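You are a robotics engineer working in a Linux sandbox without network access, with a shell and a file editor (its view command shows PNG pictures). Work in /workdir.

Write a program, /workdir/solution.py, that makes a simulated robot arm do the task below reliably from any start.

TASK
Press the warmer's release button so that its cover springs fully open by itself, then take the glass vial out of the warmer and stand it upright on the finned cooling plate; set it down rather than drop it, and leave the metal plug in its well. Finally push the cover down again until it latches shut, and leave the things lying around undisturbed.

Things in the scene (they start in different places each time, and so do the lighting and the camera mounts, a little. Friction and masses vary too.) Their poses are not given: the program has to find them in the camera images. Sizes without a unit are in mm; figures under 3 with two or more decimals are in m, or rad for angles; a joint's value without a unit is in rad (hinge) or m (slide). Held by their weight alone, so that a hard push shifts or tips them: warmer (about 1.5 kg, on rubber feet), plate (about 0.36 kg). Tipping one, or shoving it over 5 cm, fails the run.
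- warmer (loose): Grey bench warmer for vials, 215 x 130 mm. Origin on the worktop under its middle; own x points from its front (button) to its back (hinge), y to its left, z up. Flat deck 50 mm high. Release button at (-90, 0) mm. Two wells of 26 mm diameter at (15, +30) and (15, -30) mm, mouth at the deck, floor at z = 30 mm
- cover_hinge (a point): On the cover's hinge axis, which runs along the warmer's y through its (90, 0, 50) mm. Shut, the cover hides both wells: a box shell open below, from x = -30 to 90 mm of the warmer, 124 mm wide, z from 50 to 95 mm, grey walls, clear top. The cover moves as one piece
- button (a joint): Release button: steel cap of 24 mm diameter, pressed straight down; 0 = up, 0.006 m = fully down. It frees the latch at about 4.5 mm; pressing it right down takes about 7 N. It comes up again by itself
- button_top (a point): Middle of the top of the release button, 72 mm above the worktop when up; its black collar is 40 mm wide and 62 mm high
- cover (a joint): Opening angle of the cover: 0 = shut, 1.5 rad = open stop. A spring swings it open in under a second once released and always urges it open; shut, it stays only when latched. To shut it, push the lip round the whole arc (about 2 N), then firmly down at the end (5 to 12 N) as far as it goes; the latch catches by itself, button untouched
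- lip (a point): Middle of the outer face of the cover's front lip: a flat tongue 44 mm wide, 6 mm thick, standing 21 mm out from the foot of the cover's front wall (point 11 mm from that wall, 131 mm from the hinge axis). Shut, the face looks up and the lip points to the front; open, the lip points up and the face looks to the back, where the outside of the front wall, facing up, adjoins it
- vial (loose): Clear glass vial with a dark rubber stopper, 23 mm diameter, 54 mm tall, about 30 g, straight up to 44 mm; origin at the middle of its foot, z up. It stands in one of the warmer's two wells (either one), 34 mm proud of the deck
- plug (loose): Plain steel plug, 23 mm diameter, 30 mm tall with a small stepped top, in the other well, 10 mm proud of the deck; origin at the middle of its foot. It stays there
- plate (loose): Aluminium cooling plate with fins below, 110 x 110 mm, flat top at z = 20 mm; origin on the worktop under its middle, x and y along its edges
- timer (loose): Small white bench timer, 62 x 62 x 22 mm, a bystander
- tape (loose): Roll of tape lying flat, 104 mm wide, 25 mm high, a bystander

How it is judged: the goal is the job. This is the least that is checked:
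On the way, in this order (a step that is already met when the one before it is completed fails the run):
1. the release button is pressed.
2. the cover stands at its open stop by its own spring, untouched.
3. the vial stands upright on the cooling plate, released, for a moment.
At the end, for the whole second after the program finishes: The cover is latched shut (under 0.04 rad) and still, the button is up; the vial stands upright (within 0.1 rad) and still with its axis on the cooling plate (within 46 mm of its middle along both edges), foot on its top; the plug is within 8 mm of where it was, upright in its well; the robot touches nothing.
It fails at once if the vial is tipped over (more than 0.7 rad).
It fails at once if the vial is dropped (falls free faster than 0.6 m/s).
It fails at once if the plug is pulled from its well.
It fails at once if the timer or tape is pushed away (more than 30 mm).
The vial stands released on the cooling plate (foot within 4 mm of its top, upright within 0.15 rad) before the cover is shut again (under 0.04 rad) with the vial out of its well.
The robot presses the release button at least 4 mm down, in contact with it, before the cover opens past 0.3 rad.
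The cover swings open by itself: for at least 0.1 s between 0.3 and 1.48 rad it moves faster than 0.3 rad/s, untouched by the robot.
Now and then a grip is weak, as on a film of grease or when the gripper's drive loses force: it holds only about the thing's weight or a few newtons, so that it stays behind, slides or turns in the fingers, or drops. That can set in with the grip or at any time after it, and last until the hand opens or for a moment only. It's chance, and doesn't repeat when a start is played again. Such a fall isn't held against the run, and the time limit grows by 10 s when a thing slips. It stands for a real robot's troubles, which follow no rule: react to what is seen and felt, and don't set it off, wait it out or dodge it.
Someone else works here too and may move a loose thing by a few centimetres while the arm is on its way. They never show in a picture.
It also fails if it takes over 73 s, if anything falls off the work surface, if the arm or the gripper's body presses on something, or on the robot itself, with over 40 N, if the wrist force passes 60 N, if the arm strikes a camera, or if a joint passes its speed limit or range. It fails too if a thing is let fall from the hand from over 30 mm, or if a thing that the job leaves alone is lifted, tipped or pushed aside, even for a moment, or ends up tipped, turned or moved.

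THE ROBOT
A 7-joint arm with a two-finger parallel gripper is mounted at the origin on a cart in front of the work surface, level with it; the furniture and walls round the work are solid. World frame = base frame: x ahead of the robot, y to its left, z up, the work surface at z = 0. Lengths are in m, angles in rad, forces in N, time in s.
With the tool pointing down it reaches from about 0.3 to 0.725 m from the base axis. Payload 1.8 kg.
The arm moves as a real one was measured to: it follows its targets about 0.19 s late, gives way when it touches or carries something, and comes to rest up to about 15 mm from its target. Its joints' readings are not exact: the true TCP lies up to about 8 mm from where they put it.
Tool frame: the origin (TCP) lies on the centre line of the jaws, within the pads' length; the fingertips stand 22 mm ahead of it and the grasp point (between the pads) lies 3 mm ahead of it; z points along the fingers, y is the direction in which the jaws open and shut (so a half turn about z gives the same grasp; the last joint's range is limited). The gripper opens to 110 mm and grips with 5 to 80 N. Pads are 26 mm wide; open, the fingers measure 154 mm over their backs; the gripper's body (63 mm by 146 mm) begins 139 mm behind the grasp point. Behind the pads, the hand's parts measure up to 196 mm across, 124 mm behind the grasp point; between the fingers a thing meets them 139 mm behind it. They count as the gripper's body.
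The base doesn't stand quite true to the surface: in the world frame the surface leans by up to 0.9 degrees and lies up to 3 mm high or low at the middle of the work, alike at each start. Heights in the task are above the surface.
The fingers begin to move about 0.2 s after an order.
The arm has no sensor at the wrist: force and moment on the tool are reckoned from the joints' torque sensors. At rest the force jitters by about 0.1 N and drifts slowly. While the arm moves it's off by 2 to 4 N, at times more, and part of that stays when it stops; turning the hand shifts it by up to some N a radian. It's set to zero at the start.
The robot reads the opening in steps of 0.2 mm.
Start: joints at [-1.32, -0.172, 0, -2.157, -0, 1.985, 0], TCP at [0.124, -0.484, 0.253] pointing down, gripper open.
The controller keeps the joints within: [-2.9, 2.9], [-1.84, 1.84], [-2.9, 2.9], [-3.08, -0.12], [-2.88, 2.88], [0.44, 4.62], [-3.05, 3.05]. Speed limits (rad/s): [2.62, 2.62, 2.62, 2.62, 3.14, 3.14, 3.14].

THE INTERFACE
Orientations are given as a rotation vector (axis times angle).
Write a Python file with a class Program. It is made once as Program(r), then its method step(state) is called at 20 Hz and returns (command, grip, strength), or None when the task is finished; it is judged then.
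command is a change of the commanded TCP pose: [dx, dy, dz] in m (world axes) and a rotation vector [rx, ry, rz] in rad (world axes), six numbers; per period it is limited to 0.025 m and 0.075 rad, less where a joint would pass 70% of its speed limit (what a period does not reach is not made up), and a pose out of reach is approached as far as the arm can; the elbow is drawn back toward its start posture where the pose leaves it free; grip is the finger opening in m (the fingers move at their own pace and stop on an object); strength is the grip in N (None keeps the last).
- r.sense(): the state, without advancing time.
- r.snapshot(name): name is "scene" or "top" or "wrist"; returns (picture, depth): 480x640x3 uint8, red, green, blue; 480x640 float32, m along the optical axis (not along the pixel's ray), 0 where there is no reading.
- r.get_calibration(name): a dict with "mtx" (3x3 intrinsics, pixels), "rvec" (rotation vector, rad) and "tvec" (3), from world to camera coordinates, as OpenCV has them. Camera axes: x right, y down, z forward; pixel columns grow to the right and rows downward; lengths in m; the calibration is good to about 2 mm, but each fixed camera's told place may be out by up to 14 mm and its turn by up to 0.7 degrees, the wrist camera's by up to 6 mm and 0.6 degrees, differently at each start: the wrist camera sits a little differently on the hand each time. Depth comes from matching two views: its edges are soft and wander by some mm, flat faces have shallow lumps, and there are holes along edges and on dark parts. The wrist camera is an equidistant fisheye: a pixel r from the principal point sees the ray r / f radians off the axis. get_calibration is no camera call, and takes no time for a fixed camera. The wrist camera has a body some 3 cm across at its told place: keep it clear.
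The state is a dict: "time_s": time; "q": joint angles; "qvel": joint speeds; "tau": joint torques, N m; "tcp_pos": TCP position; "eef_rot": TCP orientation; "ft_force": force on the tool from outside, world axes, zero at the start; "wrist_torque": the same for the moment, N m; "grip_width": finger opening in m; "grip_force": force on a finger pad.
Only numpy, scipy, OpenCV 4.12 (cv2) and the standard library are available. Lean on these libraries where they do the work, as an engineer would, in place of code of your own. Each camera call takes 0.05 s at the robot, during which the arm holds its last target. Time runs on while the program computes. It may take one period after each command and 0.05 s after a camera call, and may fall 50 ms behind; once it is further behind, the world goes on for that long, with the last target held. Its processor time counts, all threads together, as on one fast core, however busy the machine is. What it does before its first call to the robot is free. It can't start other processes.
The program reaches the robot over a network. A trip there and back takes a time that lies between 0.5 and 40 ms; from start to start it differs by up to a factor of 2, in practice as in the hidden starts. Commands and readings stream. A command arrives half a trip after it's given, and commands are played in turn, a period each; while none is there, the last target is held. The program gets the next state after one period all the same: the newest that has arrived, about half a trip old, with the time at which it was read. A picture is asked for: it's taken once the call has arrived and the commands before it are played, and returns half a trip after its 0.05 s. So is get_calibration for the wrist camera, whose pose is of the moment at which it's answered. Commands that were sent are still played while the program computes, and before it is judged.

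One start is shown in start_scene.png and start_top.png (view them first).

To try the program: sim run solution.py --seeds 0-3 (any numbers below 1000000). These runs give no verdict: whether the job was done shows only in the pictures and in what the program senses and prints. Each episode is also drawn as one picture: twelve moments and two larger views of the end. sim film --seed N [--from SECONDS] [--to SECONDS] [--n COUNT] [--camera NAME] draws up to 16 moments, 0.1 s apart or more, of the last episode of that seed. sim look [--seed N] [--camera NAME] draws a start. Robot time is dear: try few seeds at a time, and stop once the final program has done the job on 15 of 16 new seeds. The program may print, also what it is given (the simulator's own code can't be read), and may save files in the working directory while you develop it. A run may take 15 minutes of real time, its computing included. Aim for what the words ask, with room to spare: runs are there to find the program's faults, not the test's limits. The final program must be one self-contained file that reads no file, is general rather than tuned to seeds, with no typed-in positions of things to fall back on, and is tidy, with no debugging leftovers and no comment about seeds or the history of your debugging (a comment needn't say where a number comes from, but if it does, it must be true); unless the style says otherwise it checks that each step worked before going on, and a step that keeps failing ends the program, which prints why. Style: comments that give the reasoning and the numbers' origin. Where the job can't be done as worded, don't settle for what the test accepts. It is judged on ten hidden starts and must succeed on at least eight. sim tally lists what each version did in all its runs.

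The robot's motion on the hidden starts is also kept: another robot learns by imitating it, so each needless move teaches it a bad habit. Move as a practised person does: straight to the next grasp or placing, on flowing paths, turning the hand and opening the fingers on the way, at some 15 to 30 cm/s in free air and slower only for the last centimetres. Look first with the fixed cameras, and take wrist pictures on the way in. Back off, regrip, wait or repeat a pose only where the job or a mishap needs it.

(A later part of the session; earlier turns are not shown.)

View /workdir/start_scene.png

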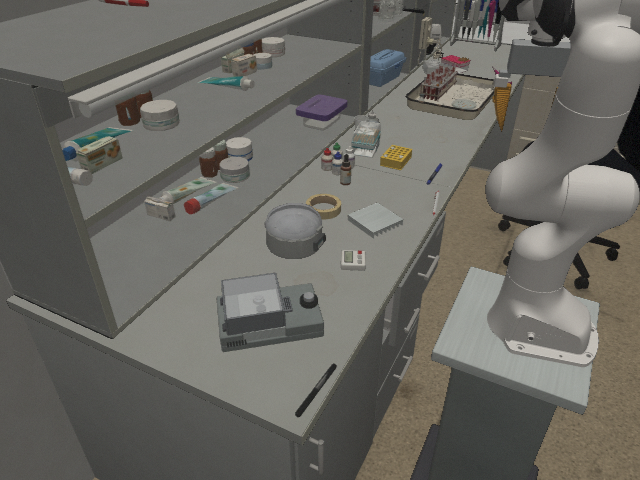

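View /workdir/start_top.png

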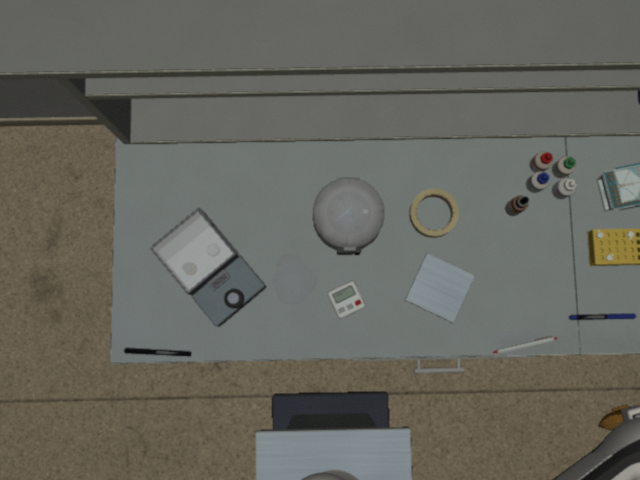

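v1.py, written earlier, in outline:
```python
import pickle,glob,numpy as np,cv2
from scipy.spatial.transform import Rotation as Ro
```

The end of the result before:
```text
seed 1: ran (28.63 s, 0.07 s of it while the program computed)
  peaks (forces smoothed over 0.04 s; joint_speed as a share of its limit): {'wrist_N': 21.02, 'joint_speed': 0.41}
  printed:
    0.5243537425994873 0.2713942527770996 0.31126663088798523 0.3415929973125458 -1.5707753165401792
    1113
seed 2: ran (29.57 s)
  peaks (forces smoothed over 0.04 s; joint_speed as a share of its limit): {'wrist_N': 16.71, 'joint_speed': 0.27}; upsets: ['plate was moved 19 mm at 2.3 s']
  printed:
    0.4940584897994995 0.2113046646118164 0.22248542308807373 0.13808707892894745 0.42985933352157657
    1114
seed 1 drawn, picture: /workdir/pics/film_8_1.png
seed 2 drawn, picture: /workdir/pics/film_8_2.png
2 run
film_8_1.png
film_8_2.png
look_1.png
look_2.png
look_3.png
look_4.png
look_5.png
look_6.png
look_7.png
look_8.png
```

View /workdir/pics/film_8_2.png

```bash
cd /workdir; cat > v3.py <<'E'
from v1 import *
log,pics=pickle.load(open('d/ex_1114.pkl','rb'))
T=[]
for tag,n,im,d,c,s0,s1 in pics:
    if n=='wrist' and tag: 
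        P=cloud(d,c,True);h=cv2.applyColorMap(np.clip((P[...,2]+.01)/.21*255,0,255).astype('uint8'),cv2.COLORMAP_TURBO);h[d==0]=0
        a=np.hstack([im[...,::-1],h])[:420].copy();cv2.putText(a,tag,(10,410),0,1,(255,255,255),2);T.append(a)
        Rt=Ro.from_rotvec(s1['eef_rot']).as_matrix();R=Ro.from_rotvec(c['rvec']).as_matrix()
        print(tag,s0['time_s'],s1['time_s'],s0['tcp_pos'],s1['tcp_pos'],-R.T@c['tvec']-Rt@[.072,-.0117,-.1998])
print(len(T))
for k in range(3):cv2.imwrite(f'w{k}.png',np.vstack(T[k*5:k*5+5]))
for i,(tag,ref,yaw,s) in enumerate(log):
    if i%4==0 or tag in('press',):
        e=(Ro.from_rotvec(s['eef_rot'])*(Ro.from_euler('z',yaw)*Ro.from_euler('x',np.pi)).inv()).as_rotvec()
        print(tag,'%.2f'%s['time_s'],(ref*1000).round(1),((s['tcp_pos']-ref)*1000).round(1),(e*1000).round(),s['ft_force'].round(1),round(s['grip_width'],4),round(s['grip_force'],1))
E
python3 v3.py
```

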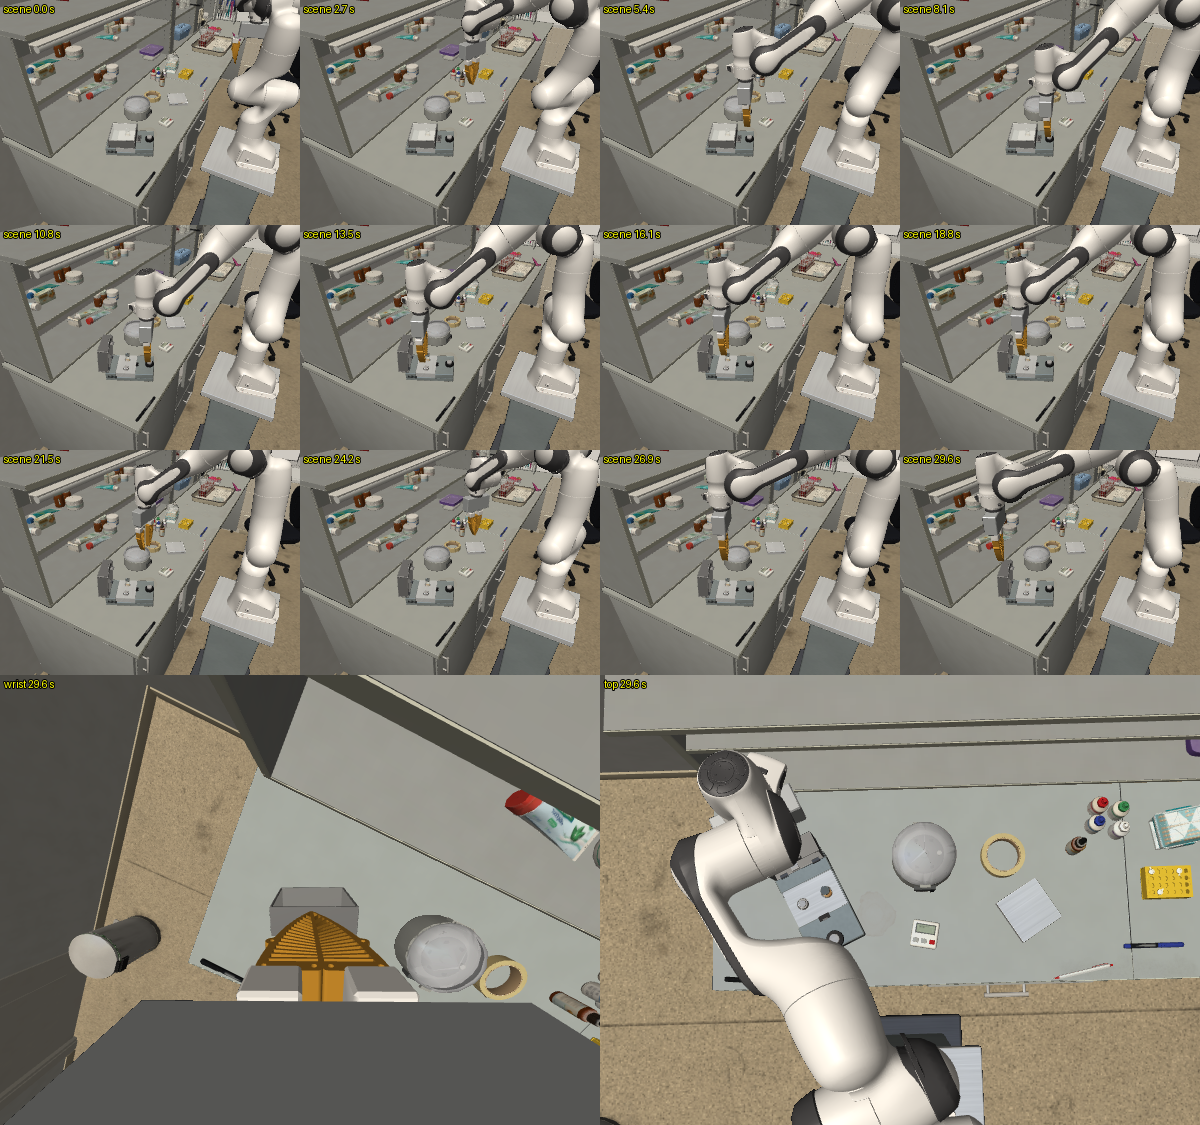

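```text
approach 3.325 3.4 [0.4625 0.0211 0.1786] [0.4598 0.0397 0.1764] [0.4602 0.0373 0.1766]
approach 3.9 3.975 [0.4391 0.1187 0.1665] [0.4351 0.1298 0.1651] [0.4356 0.1284 0.1652]
approach 5.375 5.45 [0.4125 0.1779 0.1611] [0.4123 0.1782 0.1612] [0.4123 0.1782 0.1611]
hover 6.85 6.925 [0.4099 0.176  0.1173] [0.4099 0.176  0.1174] [0.4099 0.176  0.1174]
hold 10.175 10.25 [0.4111 0.1761 0.0904] [0.4111 0.1761 0.0904] [0.4111 0.1762 0.0904]
up 11.05 11.125 [0.4159 0.1782 0.1319] [0.4167 0.1785 0.1407] [0.4167 0.1785 0.1398]
vial 13.0417 13.1167 [0.494  0.2477 0.1389] [0.494  0.2477 0.1389] [0.4939 0.2477 0.1388]
vial2 14.9167 14.9917 [0.5151 0.1919 0.1308] [0.5151 0.1919 0.1308] [0.515  0.1919 0.1307]
plate 21.4917 21.5667 [ 0.5539 -0.0562  0.139 ] [ 0.549  -0.0793  0.1395] [ 0.5496 -0.0764  0.1394]
plate 22.0667 22.1417 [ 0.5099 -0.1874  0.1421] [ 0.5018 -0.2041  0.1425] [ 0.5027 -0.202   0.1424]
plate 23.4417 23.5167 [ 0.4587 -0.2696  0.1445] [ 0.4587 -0.2696  0.1445] [ 0.4587 -0.2696  0.1444]
back 25.7167 25.7833 [0.5268 0.1169 0.2231] [0.5235 0.1323 0.2264] [0.5235 0.1323 0.2263]
back 26.5833 26.65 [0.4982 0.2143 0.2441] [0.4978 0.2151 0.2443] [0.4977 0.2151 0.2442]
lip 28.15 28.2167 [0.5928 0.2597 0.2383] [0.593  0.2596 0.2386] [0.593  0.2596 0.2386]
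14
approach 0.00 [ 124.2 -484.7  253.5] [-0. -0.  0.] [-1. -0.  0.] [0. 0. 0.] 0.1104 0.0
approach 0.33 [ 125.5 -484.3  253.4] [-1.3 -0.4  0.1] [-1. -0. -3.] [ 0.2 -0.  -0.3] 0.1104 0.0
approach 0.53 [ 131.2 -482.4  252.7] [-6.7 -2.2  0.8] [ -1.  -0. -14.] [-0.3 -0.4  0.3] 0.048 0.0
approach 0.72 [ 143.7 -478.   251.3] [-15.2  -5.6   2.2] [ -1.   1. -33.] [-0.7 -1.5  0. ] 0.0012 0.0
approach 0.93 [ 164.3 -469.8  248.9] [-24.7 -10.5   4.4] [ -1.   3. -55.] [-1.1 -1.4 -0.6] 0.0004 0.0
approach 1.12 [ 193.  -456.6  245.6] [-34.9 -16.3   6. ] [  1.   7. -79.] [-1.  -2.6  0.7] 0.0004 0.0
approach 1.32 [ 229.  -436.8  241.1] [-44.4 -23.4   7. ] [   5.   14. -104.] [-1.8 -0.6 -0.5] 0.0004 0.0
approach 1.52 [ 270.2 -408.9  235.8] [-51.4 -33.5   7.9] [   5.   22. -128.] [ 0.1 -0.9 -0. ] 0.0004 0.0
approach 1.73 [ 313.6 -371.9  229.6] [-53.9 -45.6   8.1] [   2.   26. -151.] [-0.5 -1.4 -1.9] 0.0004 0.0
approach 1.93 [ 356.  -325.7  222.7] [-51.  -57.4   7.8] [   1.   27. -170.] [ 0.1 -0.6 -0.9] 0.0004 0.0
approach 2.12 [ 393.9 -271.2  215.3] [-43.8 -67.9   7.2] [   1.   27. -182.] [ 0.6 -0.6  0. ] 0.0004 0.0
approach 2.33 [ 424.5 -210.6  207.7] [-33.4 -75.2   6.6] [   1.   27. -188.] [-0.5 -0.2  0.9] 0.0004 0.0
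approach 2.52 [ 445.9 -146.8  200.2] [-21.4 -78.3   6.6] [  -1.   27. -189.] [ 0.1  1.2 -0.2] 0.0004 0.0
approach 2.73 [457.7 -83.3 192.8] [ -9.5 -77.1   6.5] [  -3.   26. -184.] [ 2.2  1.  -1.1] 0.0004 0.0
approach 2.92 [460.7 -23.4 185.9] [  1.1 -72.2   6. ] [  -5.   26. -174.] [-0.3  1.5 -1.1] 0.0004 0.0
approach 3.12 [456.6  30.2 179.7] [  9.2 -64.3   5.2] [  -7.   25. -159.] [-0.6  0.9 -1.5] 0.0004 0.0
approach 3.33 [448.2  75.6 174.3] [ 14.3 -54.5   4.2] [  -9.   25. -140.] [ 0.9  1.9 -0.1] 0.0004 0.0
approach 3.60 [437.9 111.8 169.9] [ 14.3 -38.8   2.5] [ -13.   23. -106.] [0.2 0.6 0.6] 0.0004 0.0
approach 3.80 [428.1 138.8 166.6] [ 16.2 -36.5   2. ] [-14.  22. -95.] [-0.7  1.9  1.1] 0.0004 0.0
approach 4.08 [420.2 157.1 164.2] [ 10.2 -15.9  -0.6] [-16.  22. -49.] [0.5 3.1 1.3] 0.0004 0.0
approach 4.28 [415.2 167.9 162.8] [  9.5 -14.   -0.9] [-17.  20. -44.] [0.5 0.9 0.7] 0.0004 0.0
approach 4.47 [412.8 172.7 162.1] [ 6.1 -6.4 -1.7] [-15.  20. -27.] [ 0.5  2.1 -0.2] 0.0004 0.0
approach 4.67 [412.3 173.8 162. ] [ 2.9 -0.3 -2.1] [-10.  21. -14.] [-0.5  1.   0.2] 0.0004 0.0
approach 4.88 [412.2 173.8 162. ] [ 1.6  1.9 -1.9] [ -5.  22. -10.] [ 0.9  1.2 -0.2] 0.0004 0.0
approach 5.08 [412.2 173.8 162. ] [ 1.2  2.6 -1.5] [  1.  23. -11.] [ 0.1  2.  -0.3] 0.0004 0.0
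approach 5.28 [412.2 173.8 162. ] [ 0.6  3.5 -1.1] [  7.  24. -10.] [-0.9  1.3  0.1] 0.0004 0.0
hover 5.55 [412.2 173.8 159.8] [-0.2  4.8  1.5] [13. 25. -9.] [-1.8  1.6  0.3] 0.0004 0.0
hover 5.75 [412.2 173.8 144.7] [-0.2  4.6 16. ] [13. 23. -6.] [-1.6  1.3  0.8] 0.0004 0.0
hover 5.95 [412.2 173.8 125.1] [-0.5  3.3 27.7] [13. 15. -2.] [-0.4  2.9  0.5] 0.0004 0.0
hover 6.15 [412.2 173.8 117.1] [-1.7  2.  17. ] [13. 14.  4.] [-0.3  2.7  0.2] 0.0004 0.0
hover 6.35 [412.2 173.8 117. ] [-2.9  1.7  2.4] [12. 20.  5.] [-1.3  1.2 -0.6] 0.0004 0.0
hover 6.55 [412.2 173.8 117. ] [-2.6  1.9 -0.1] [13. 21.  5.] [-2.6  1.9  0.2] 0.0004 0.0
hover 6.75 [412.2 173.8 117. ] [-2.4  2.2  0.2] [13. 20.  5.] [-2.   2.4 -0.2] 0.0004 0.0
press 6.85 [412.2 173.8 116. ] [-2.4  2.2  1.3] [13. 20.  5.] [-1.6  2.1 -0. ] 0.0004 0.0
press 6.97 [412.2 173.8 115. ] [-2.3  2.2  2.5] [13. 20.  5.] [-1.8  2.4  0.1] 0.0004 0.0
press 7.03 [412.2 173.8 114. ] [-2.3  2.2  3.5] [13. 20.  5.] [-1.8  2.6  0.1] 0.0004 0.0
press 7.08 [412.2 173.8 113. ] [-2.3  2.2  4.5] [13. 20.  5.] [-1.8  2.3 -0.1] 0.0004 0.0
press 7.12 [412.2 173.8 112. ] [-2.2  2.2  5.6] [13. 19.  5.] [-2.1  2.5  0.3] 0.0004 0.0
press 7.17 [412.2 173.8 111. ] [-2.   2.2  6.5] [13. 19.  5.] [-2.3  3.   0.7] 0.0004 0.0
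press 7.22 [412.2 173.8 110. ] [-1.8  2.3  7.3] [13. 18.  5.] [-3.   2.6  0.4] 0.0004 0.0
press 7.28 [412.2 173.8 109. ] [-1.6  2.3  7.8] [13. 18.  5.] [-3.   2.3  1.5] 0.0004 0.0
press 7.33 [412.2 173.8 108. ] [-1.5  2.3  8.1] [13. 17.  5.] [-2.7  2.9  0.6] 0.0004 0.0
press 7.38 [412.2 173.8 107. ] [-1.5  2.3  8.2] [13. 17.  5.] [-1.7  4.   0.4] 0.0004 0.0
press 7.42 [412.2 173.8 106. ] [-1.5  2.3  8.1] [13. 17.  5.] [-1.3  2.8  0.2] 0.0004 0.0
press 7.47 [412.2 173.8 105. ] [-1.6  2.2  8. ] [13. 18.  5.] [-2.2  2.8  0.2] 0.0004 0.0
press 7.53 [412.2 173.8 104. ] [-1.6  2.2  7.9] [12. 18.  5.] [-1.5  2.   1. ] 0.0004 0.0
press 7.58 [412.2 173.8 103. ] [-1.6  2.2  7.7] [12. 18.  5.] [-1.7  2.2  0.6] 0.0004 0.0
press 7.62 [412.2 173.8 102. ] [-1.6  2.2  7.6] [12. 18.  5.] [-2.   1.9  0.4] 0.0004 0.0
press 7.67 [412.2 173.8 101. ] [-1.6  2.2  7.5] [12. 18.  5.] [-1.1  1.5 -1. ] 0.0004 0.0
press 7.72 [412.2 173.8 100. ] [-1.6  2.1  7.4] [12. 18.  5.] [-1.   1.6 -1.2] 0.0004 0.0
press 7.78 [412.2 173.8  99. ] [-1.6  2.1  7.4] [12. 18.  5.] [-1.6  3.6 -0.4] 0.0004 0.0
press 7.83 [412.2 173.8  98. ] [-1.6  2.1  7.4] [12. 18.  5.] [-1.5  2.6  0. ] 0.0004 0.0
press 7.88 [412.2 173.8  97. ] [-1.6  2.1  7.4] [12. 18.  5.] [-1.3  1.9 -0.2] 0.0004 0.0
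press 7.92 [412.2 173.8  96. ] [-1.5  2.1  7.4] [12. 18.  5.] [-1.1  1.6 -0.1] 0.0004 0.0
press 7.97 [412.2 173.8  95. ] [-1.5  2.1  7.4] [12. 18.  5.] [-0.9  1.5  0.9] 0.0004 0.0
press 8.03 [412.2 173.8  94. ] [-1.5  2.1  7.5] [12. 18.  5.] [-0.5  1.7  1. ] 0.0004 0.0
press 8.07 [412.2 173.8  93. ] [-1.5  2.1  7.5] [12. 18.  5.] [-1.3  3.2  2.2] 0.0004 0.0
press 8.12 [412.2 173.8  92. ] [-1.5  2.1  7.5] [12. 18.  5.] [-1.5  2.6  2.2] 0.0004 0.0
press 8.18 [412.2 173.8  91. ] [-1.5  2.1  7.5] [12. 18.  5.] [-1.7  2.   0.4] 0.0004 0.0
press 8.22 [412.2 173.8  90. ] [-1.4  2.1  7.6] [12. 18.  5.] [-2.3  1.7  2.5] 0.0004 1.5
press 8.28 [412.2 173.8  89. ] [-1.3  2.2  8.2] [12. 18.  5.] [-2.9  1.7  3.7] 0.0004 1.7
press 8.32 [412.2 173.8  88. ] [-1.3  2.2  9.1] [12. 18.  5.] [-2.8  2.1  3.6] 0.0004 1.7
press 8.38 [412.2 173.8  87. ] [-1.3  2.2 10.1] [12. 18.  5.] [-3.2  2.   3.8] 0.0004 1.7
press 8.43 [412.2 173.8  86. ] [-1.3  2.2 11. ] [12. 18.  4.] [-2.1  1.8  4.1] 0.0004 1.8
press 8.47 [412.2 173.8  85. ] [-1.3  2.2 11.7] [12. 17.  4.] [-1.8  1.7  4.4] 0.0004 1.9
press 8.53 [412.2 173.8  84. ] [-1.3  2.2 12.3] [12. 17.  4.] [-2.5  1.3  4. ] 0.0004 2.0
press 8.57 [412.2 173.8  83. ] [-1.3  2.2 12.7] [12. 16.  4.] [-2.9  1.2  3.7] 0.0004 2.2
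press 8.62 [412.2 173.8  82. ] [-1.3  2.2 13.1] [12. 16.  4.] [-3.2  0.6  5.4] 0.0004 2.4
press 8.68 [412.2 173.8  81. ] [-1.3  2.2 13.5] [12. 16.  4.] [-2.8  1.6  5.7] 0.0004 2.6
press 8.72 [412.2 173.8  80. ] [-1.3  2.2 13.9] [12. 15.  4.] [-2.9  1.2  5.1] 0.0004 2.8
press 8.78 [412.2 173.8  79. ] [-1.3  2.2 14.3] [12. 15.  4.] [-2.4  0.7  5.4] 0.0004 3.0
press 8.82 [412.2 173.8  78. ] [-1.3  2.2 14.8] [12. 15.  4.] [-1.8  0.5  6.6] 0.0004 3.1
press 8.88 [412.2 173.8  77. ] [-1.3  2.2 15.1] [12. 15.  4.] [-1.2  1.9  6.2] 0.0004 2.8
press 8.93 [412.2 173.8  76. ] [-1.3  2.2 15.3] [12. 15.  4.] [-1.5  1.1  6.3] 0.0004 3.4
press 8.97 [412.2 173.8  75. ] [-1.2  2.3 15.8] [12. 14.  4.] [-2.5  1.5 10.4] 0.0004 5.6
press 9.03 [412.2 173.8  74. ] [-1.2  2.3 16.9] [12. 14.  4.] [-3.4  1.  10.2] 0.0004 5.4
press 9.07 [412.2 173.8  73. ] [-1.2  2.3 17.9] [12. 14.  4.] [-3.6  1.6 10.5] 0.0004 5.3
press 9.12 [412.2 173.8  72. ] [-1.2  2.3 18.9] [12. 14.  4.] [-3.3  1.1 10.1] 0.0004 5.3
press 9.18 [412.2 173.8  71. ] [-1.2  2.3 19.8] [12. 14.  4.] [-3.6  1.  10.6] 0.0004 5.5
press 9.22 [412.2 173.8  70. ] [-1.2  2.3 20.8] [12. 14.  4.] [-3.8  0.6 11. ] 0.0004 5.9
press 9.28 [412.2 173.8  69. ] [-1.2  2.3 21.7] [12. 13.  4.] [-3.7  0.6 12.1] 0.0004 6.5
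press 9.32 [412.2 173.8  68. ] [-1.2  2.3 22.6] [12. 13.  4.] [-4.4  0.4 12.9] 0.0004 6.8
hold 9.43 [412.2 173.8  68. ] [-1.1  2.3 22.5] [12. 13.  4.] [-5.3  0.3 14.9] 0.0004 7.5
hold 9.62 [412.2 173.8  68. ] [-1.1  2.4 22.4] [12. 12.  3.] [-6.1 -0.2 16.3] 0.0004 7.9
hold 9.82 [412.2 173.8  68. ] [-1.1  2.4 22.4] [12. 12.  3.] [-5.9  0.1 16.1] 0.0004 7.9
hold 10.03 [412.2 173.8  68. ] [-1.1  2.3 22.4] [12. 12.  3.] [-6.   0.2 15.9] 0.0004 7.8
up 10.30 [412.2 173.8  69.3] [-1.1  2.3 21.1] [13. 12.  3.] [-5.8 -0.2 15.6] 0.0004 7.8
up 10.50 [412.2 173.8  91.1] [-1.1  2.4 -0.7] [13. 12.  3.] [-6.  -0.3 15.4] 0.0004 7.8
up 10.70 [412.2 173.8 128.9] [ -0.8   2.5 -36.6] [14. 11.  3.] [-1.7  1.9  4.3] 0.0004 2.8
up 10.90 [412.2 173.8 150.7] [  0.7   3.2 -40.9] [13. 11.  4.] [ 0.5  1.4 -1. ] 0.0004 0.0
vial 11.29 [413.  174.4 151.9] [ 3.5  4.  -3.5] [18. -2.  5.] [-1.1  2.8  1.2] 0.0004 0.0
vial 11.49 [425.8 185.4 150.4] [-9.8 -7.1 -1.9] [18. -1.  5.] [-1.7  1.2 -0.2] 0.0074 0.0
vial 11.69 [453.7 209.3 147. ] [-35.  -26.5   2.6] [20. -4.  6.] [-1.8 -0.2 -0.1] 0.0488 0.0
vial 11.89 [481.7 233.2 143.6] [-43.3 -32.5   8.6] [ 24. -12.   6.] [-2.2  1.8  0. ] 0.0499 0.0
vial 12.09 [494.5 244.2 142.1] [-26.9 -18.8   7.5] [ 27. -17.   6.] [-3.   2.7  0.5] 0.0499 0.0
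vial 12.29 [495.2 244.8 142. ] [-7.7 -2.5  0.3] [26. -9.  7.] [0.1 2.4 0.1] 0.0499 0.0
vial 12.49 [495.2 244.8 142. ] [-1.5  1.7 -4. ] [24. -3.  6.] [-1.4  1.3 -0.9] 0.0499 0.0
vial 12.69 [495.2 244.8 142. ] [-1.   2.1 -3.4] [24. -1.  6.] [-1.9  0.6  0.4] 0.0499 0.0
vial 12.89 [495.2 244.8 142. ] [-1.   2.6 -3.1] [24. -1.  7.] [-2.3  1.3  0.2] 0.0499 0.0
vial2 13.17 [495.4 244.4 141.9] [-1.4  3.3 -3.1] [24. -1.  7.] [-1.9  0.9  0.3] 0.0499 0.0
vial2 13.37 [499.3 235.9 140.4] [-5.1 11.4 -1.5] [24. -1.  7.] [-2.   1.2  0.1] 0.0499 0.0
vial2 13.57 [507.7 217.6 137. ] [-11.1  24.7   1.8] [22. -2. -3.] [-2.   3.5 -1.2] 0.0499 0.0
vial2 13.77 [516.1 199.2 133.6] [-13.1  28.4   3.7] [ 18.  -2. -17.] [ 0.   3.1 -1. ] 0.0499 0.0
vial2 13.97 [520.  190.8 132.1] [-9.4 16.   1.8] [ 13.   3. -21.] [-1.7  3.9 -1.1] 0.0499 0.0
vial2 14.17 [520.2 190.3 132. ] [-5.4  3.  -0.7] [ 11.   6. -22.] [1.3 1.7 0.2] 0.0499 0.0
vial2 14.37 [520.2 190.3 132. ] [-5.1  1.7 -1.2] [ 10.   7. -21.] [-0.8  3.4 -0.4] 0.0499 0.0
vial2 14.57 [520.2 190.3 132. ] [-5.1  1.7 -1.2] [ 10.   7. -21.] [-0.4  3.6 -0.6] 0.0499 0.0
vial2 14.77 [520.2 190.3 132. ] [-5.1  1.7 -1.2] [ 10.   7. -21.] [-0.2  3.5 -0.8] 0.0499 0.0
small 15.04 [522.2 190.3 132. ] [-7.1  1.7 -1.2] [ 10.   7. -21.] [-0.7  3.7 -0.6] 0.0499 0.0
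small 15.24 [522.2 190.3 132. ] [-6.4  1.9 -1. ] [ 11.   6. -21.] [-0.8  3.2 -0.2] 0.0499 0.0
small 15.44 [524.2 190.3 132. ] [-7.8  2.1 -0.9] [ 11.   6. -21.] [-0.2  3.5  0.4] 0.0499 0.0
small 15.64 [524.2 190.3 132. ] [-6.7  2.5 -0.8] [ 11.   5. -20.] [-1.6  3.1  0.4] 0.0499 0.0
small 15.84 [526.2 190.3 132. ] [-7.8  2.9 -1. ] [ 11.   5. -20.] [-2.3  3.2 -0.2] 0.0499 0.0
small 16.04 [526.2 190.3 132. ] [-6.6  3.3 -0.9] [ 11.   4. -20.] [-2.7  2.6  1.5] 0.0499 0.0
small 16.24 [528.2 190.3 132. ] [-7.7  3.6 -1.1] [ 11.   4. -20.] [-1.1  2.   0.4] 0.0499 0.0
small 16.44 [528.2 190.3 132. ] [-6.4  3.6 -1. ] [ 12.   3. -20.] [-0.7  3.1 -0.6] 0.0499 0.0
small 16.64 [528.2 192.3 132. ] [-5.3  1.5 -1.1] [ 12.   2. -20.] [-1.5  2.5 -0. ] 0.0499 0.0
small 16.84 [528.2 192.3 132. ] [-4.8  1.7 -1.2] [ 12.   2. -20.] [-2.   1.7 -0.4] 0.0499 0.0
small 17.04 [528.2 194.3 132. ] [-4.5 -0.2 -1.2] [ 12.   2. -20.] [-1.9  1.2 -0.7] 0.0499 0.0
small 17.24 [528.2 194.3 132. ] [-4.2  0.4 -1.2] [ 12.   2. -19.] [-2.   1.4 -1. ] 0.0499 0.0
small 17.44 [528.2 196.3 132. ] [-4.1 -0.9 -1.2] [ 12.   2. -18.] [-2.1  1.6 -1.4] 0.0499 0.0
small 17.64 [528.2 196.3 132. ] [-4.   0.  -1.2] [ 13.   1. -17.] [-1.5  1.4 -1.1] 0.0499 0.0
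small 17.84 [528.2 198.3 132. ] [-3.9 -1.1 -1.3] [ 13.   1. -15.] [-1.9  1.8 -0.2] 0.0499 0.0
small 18.04 [528.2 198.3 132. ] [-3.8 -0.3 -1.3] [ 13.   1. -14.] [-1.2  0.9  0.2] 0.0499 0.0
small 18.24 [528.2 198.3 134. ] [-3.7  0.5 -3.3] [ 13.   1. -13.] [-0.6  2.7  1.6] 0.0499 0.0
small 18.44 [528.2 198.3 134. ] [-2.9  0.8 -2.6] [ 14.  -0. -13.] [-2.1  2.3  1.4] 0.0499 0.0
small 18.64 [528.2 198.3 136. ] [-2.3  1.  -4.1] [ 14.  -2. -13.] [-1.9  2.8 -0.3] 0.0499 0.0
small 18.84 [528.2 198.3 136. ] [-1.6  1.3 -3.4] [ 15.  -3. -13.] [-1.2  3.2 -0.1] 0.0499 0.0
small 19.04 [528.2 198.3 138. ] [-1.   1.5 -4.9] [ 15.  -4. -13.] [-1.9  3.3 -0.4] 0.0499 0.0
small 19.24 [528.2 198.3 138. ] [-0.4  1.7 -4.3] [ 16.  -5. -13.] [-1.4  3.3 -0.2] 0.0499 0.0
small 19.44 [528.2 198.3 140. ] [ 0.1  1.9 -5.7] [ 16.  -6. -13.] [-0.5  2.5 -0.9] 0.0499 0.0
small 19.64 [528.2 198.3 140. ] [ 0.1  2.  -5. ] [ 16.  -5. -13.] [-2.5  2.9 -0.7] 0.0499 0.0
plate 19.84 [528.2 198.1 140. ] [ 0.5  2.3 -4.3] [ 16.  -6. -12.] [-1.3  2.1 -0.6] 0.0499 0.0
plate 20.04 [529.4 194.1 140.1] [-0.7  6.3 -4.4] [16. -5. -4.] [-1.3  2.3 -1.3] 0.0499 0.0
plate 20.24 [532.8 180.9 140.4] [-4.  19.1 -4.7] [16. -6. 21.] [-1.4  2.9 -1.8] 0.0499 0.0
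plate 20.44 [538.5 155.7 140.9] [-6.5 35.4 -5.2] [14. -6. 54.] [-1.   3.7  0.4] 0.0499 0.0
plate 20.64 [544.8 117.8 141.6] [-5.2 49.5 -6.1] [11. -7. 85.] [-1.2  3.3 -0.4] 0.0499 0.0
plate 20.84 [549.   68.8 142.6] [ 0.2 61.5 -7.1] [  7.  -7. 113.] [-1.4  3.3 -1.1] 0.0499 0.0
plate 21.04 [548.5  12.  143.8] [ 9.5 69.4 -8. ] [  1.  -6. 138.] [-1.9  4.4 -1.1] 0.0499 0.0
plate 21.24 [541.3 -48.2 145. ] [20.5 71.  -7.8] [ -4.  -6. 155.] [ 0.6  3.8 -1.6] 0.0499 0.0
plate 21.44 [ 527.7 -106.7  146.2] [28.9 66.3 -7.6] [ -8.  -4. 161.] [-0.5  1.7  0.1] 0.0499 0.0
plate 21.72 [ 509.4 -159.   147.4] [29.5 43.6 -6.7] [ -8.  -2. 130.] [-1.1  1.3 -0.1] 0.0499 0.0
plate 21.92 [ 489.6 -201.7  148.4] [35.2 49.4 -6.9] [ -7.  -1. 135.] [ 1.7  2.3 -0.3] 0.0499 0.0
plate 22.19 [ 471.8 -233.3  149.1] [24.8 19.3 -6.3] [-4. -0. 79.] [-0.6  1.7 -0.9] 0.0499 0.0
plate 22.39 [ 458.8 -253.7  149.6] [24.5 18.3 -5.8] [-2. -1. 74.] [ 1.3  0.  -0.1] 0.0499 0.0
plate 22.59 [ 451.5 -264.1  149.9] [20.  11.5 -5.8] [ 0. -2. 51.] [-0.5  0.6 -1.1] 0.0499 0.0
plate 22.79 [ 449.3 -267.2  150. ] [12.4  0.3 -5.6] [ 2. -2. 26.] [0.4 1.6 0.2] 0.0499 0.0
plate 22.99 [ 449.2 -267.4  150. ] [ 8.6 -4.3 -5.3] [ 3. -3. 13.] [0.  1.6 0.3] 0.0499 0.0
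plate 23.19 [ 449.2 -267.4  150. ] [ 9.1 -3.1 -5.4] [ 4. -3. 11.] [-0.4  0.5  0.7] 0.0499 0.0
plate 23.39 [ 449.2 -267.4  150. ] [ 9.6 -2.2 -5.5] [ 4. -3. 11.] [-0.7  1.5  0.5] 0.0499 0.0
back 23.67 [ 449.9 -266.3  150.3] [ 8.7 -3.6 -5.8] [ 5. -3.  8.] [-1.   1.2  0.7] 0.0499 0.0
back 23.87 [ 454.2 -259.3  152. ] [ 4.9 -9.7 -7.4] [ 5. -4. -6.] [0.6 0.1 2.1] 0.0105 0.0
back 24.07 [ 463.8 -242.9  155.9] [ -1.3 -20.8 -10.5] [  6.  -5. -32.] [ 0.2 -0.9  1. ] 0.0004 0.0
back 24.27 [ 478.5 -214.9  162.4] [ -7.9 -33.6 -14.6] [  7.  -7. -63.] [-1.5 -0.5 -1.6] 0.0004 0.0
back 24.47 [ 495.8 -175.   171.4] [-13.8 -47.4 -19. ] [ 10.  -8. -95.] [ 0.2  0.1 -0.1] 0.0004 0.0
back 24.67 [ 512.5 -124.4  182.4] [-15.  -59.  -22.2] [  12.   -8. -120.] [ 0.3 -2.2 -0.8] 0.0004 0.0
back 24.87 [525.  -66.  194.6] [-10.  -67.  -23.4] [  13.   -8. -136.] [ 1.1 -1.2 -0.1] 0.0004 0.0
back 25.07 [530.9  -4.1 207.4] [ -2.2 -70.5 -23.9] [  14.   -7. -143.] [-0.3  0.9 -0.7] 0.0004 0.0
back 25.27 [529.8  56.1 219.6] [  6.1 -68.2 -23.3] [  13.   -6. -142.] [-0.9  1.3 -1.5] 0.0004 0.0
back 25.47 [522.9 109.6 230.6] [ 12.6 -60.4 -21.7] [  12.   -5. -130.] [-1.9  2.1  0.9] 0.0004 0.0
back 25.67 [513.3 152.9 239.6] [ 15.8 -48.3 -19.1] [  10.   -4. -111.] [-1.3  0.9 -0.6] 0.0004 0.0
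back 25.93 [504.  183.8 246.1] [ 12.9 -25.8 -14. ] [  8.  -5. -71.] [-0.8  2.9  0.6] 0.0004 0.0
back 26.13 [497.5 202.2 250. ] [ 12.4 -21.7 -13. ] [  8.  -4. -65.] [-0.4  1.4 -0. ] 0.0004 0.0
back 26.33 [494.6 210.  251.7] [  8.3  -8.1 -10.3] [  8.  -4. -39.] [-2.2  2.5  0.5] 0.0004 0.0
back 26.53 [494.1 211.3 252. ] [ 4.6  1.7 -8.1] [  8.  -4. -20.] [-1.6 -0.2 -0.4] 0.0004 0.0
lip 26.80 [499.9 214.  251.4] [-2.1  1.1 -7.1] [  8.  -3. -16.] [-2.2  0.1  0.4] 0.0004 0.0
lip 27.00 [525.8 225.9 248.8] [-26.5 -10.8  -3. ] [ 10.  -6. -17.] [-2.6  1.4 -1.3] 0.0004 0.0
lip 27.20 [562.3 242.6 245.2] [-50.  -19.7   4.9] [ 18. -13. -11.] [-1.7  1.4 -1. ] 0.0004 0.0
lip 27.40 [588.3 254.5 242.6] [-45.7 -17.1   7. ] [ 23. -16.   2.] [-1.1  0.1  2.1] 0.0004 0.0
lip 27.60 [594.1 257.1 242. ] [-20.3  -5.9   0.9] [ 26. -10.   9.] [-2.   1.6  0.2] 0.0004 0.0
lip 27.80 [594.1 257.1 242. ] [-4.7  1.3 -5.4] [27. -2. 10.] [-0.8  3.1 -0.1] 0.0004 0.0
lip 28.00 [594.1 257.1 242. ] [-1.7  2.6 -5.2] [25. -0. 10.] [-0.8  2.3 -0.9] 0.0004 0.0
```

View /workdir/w0.png

View /workdir/w1.png

View /workdir/w2.png

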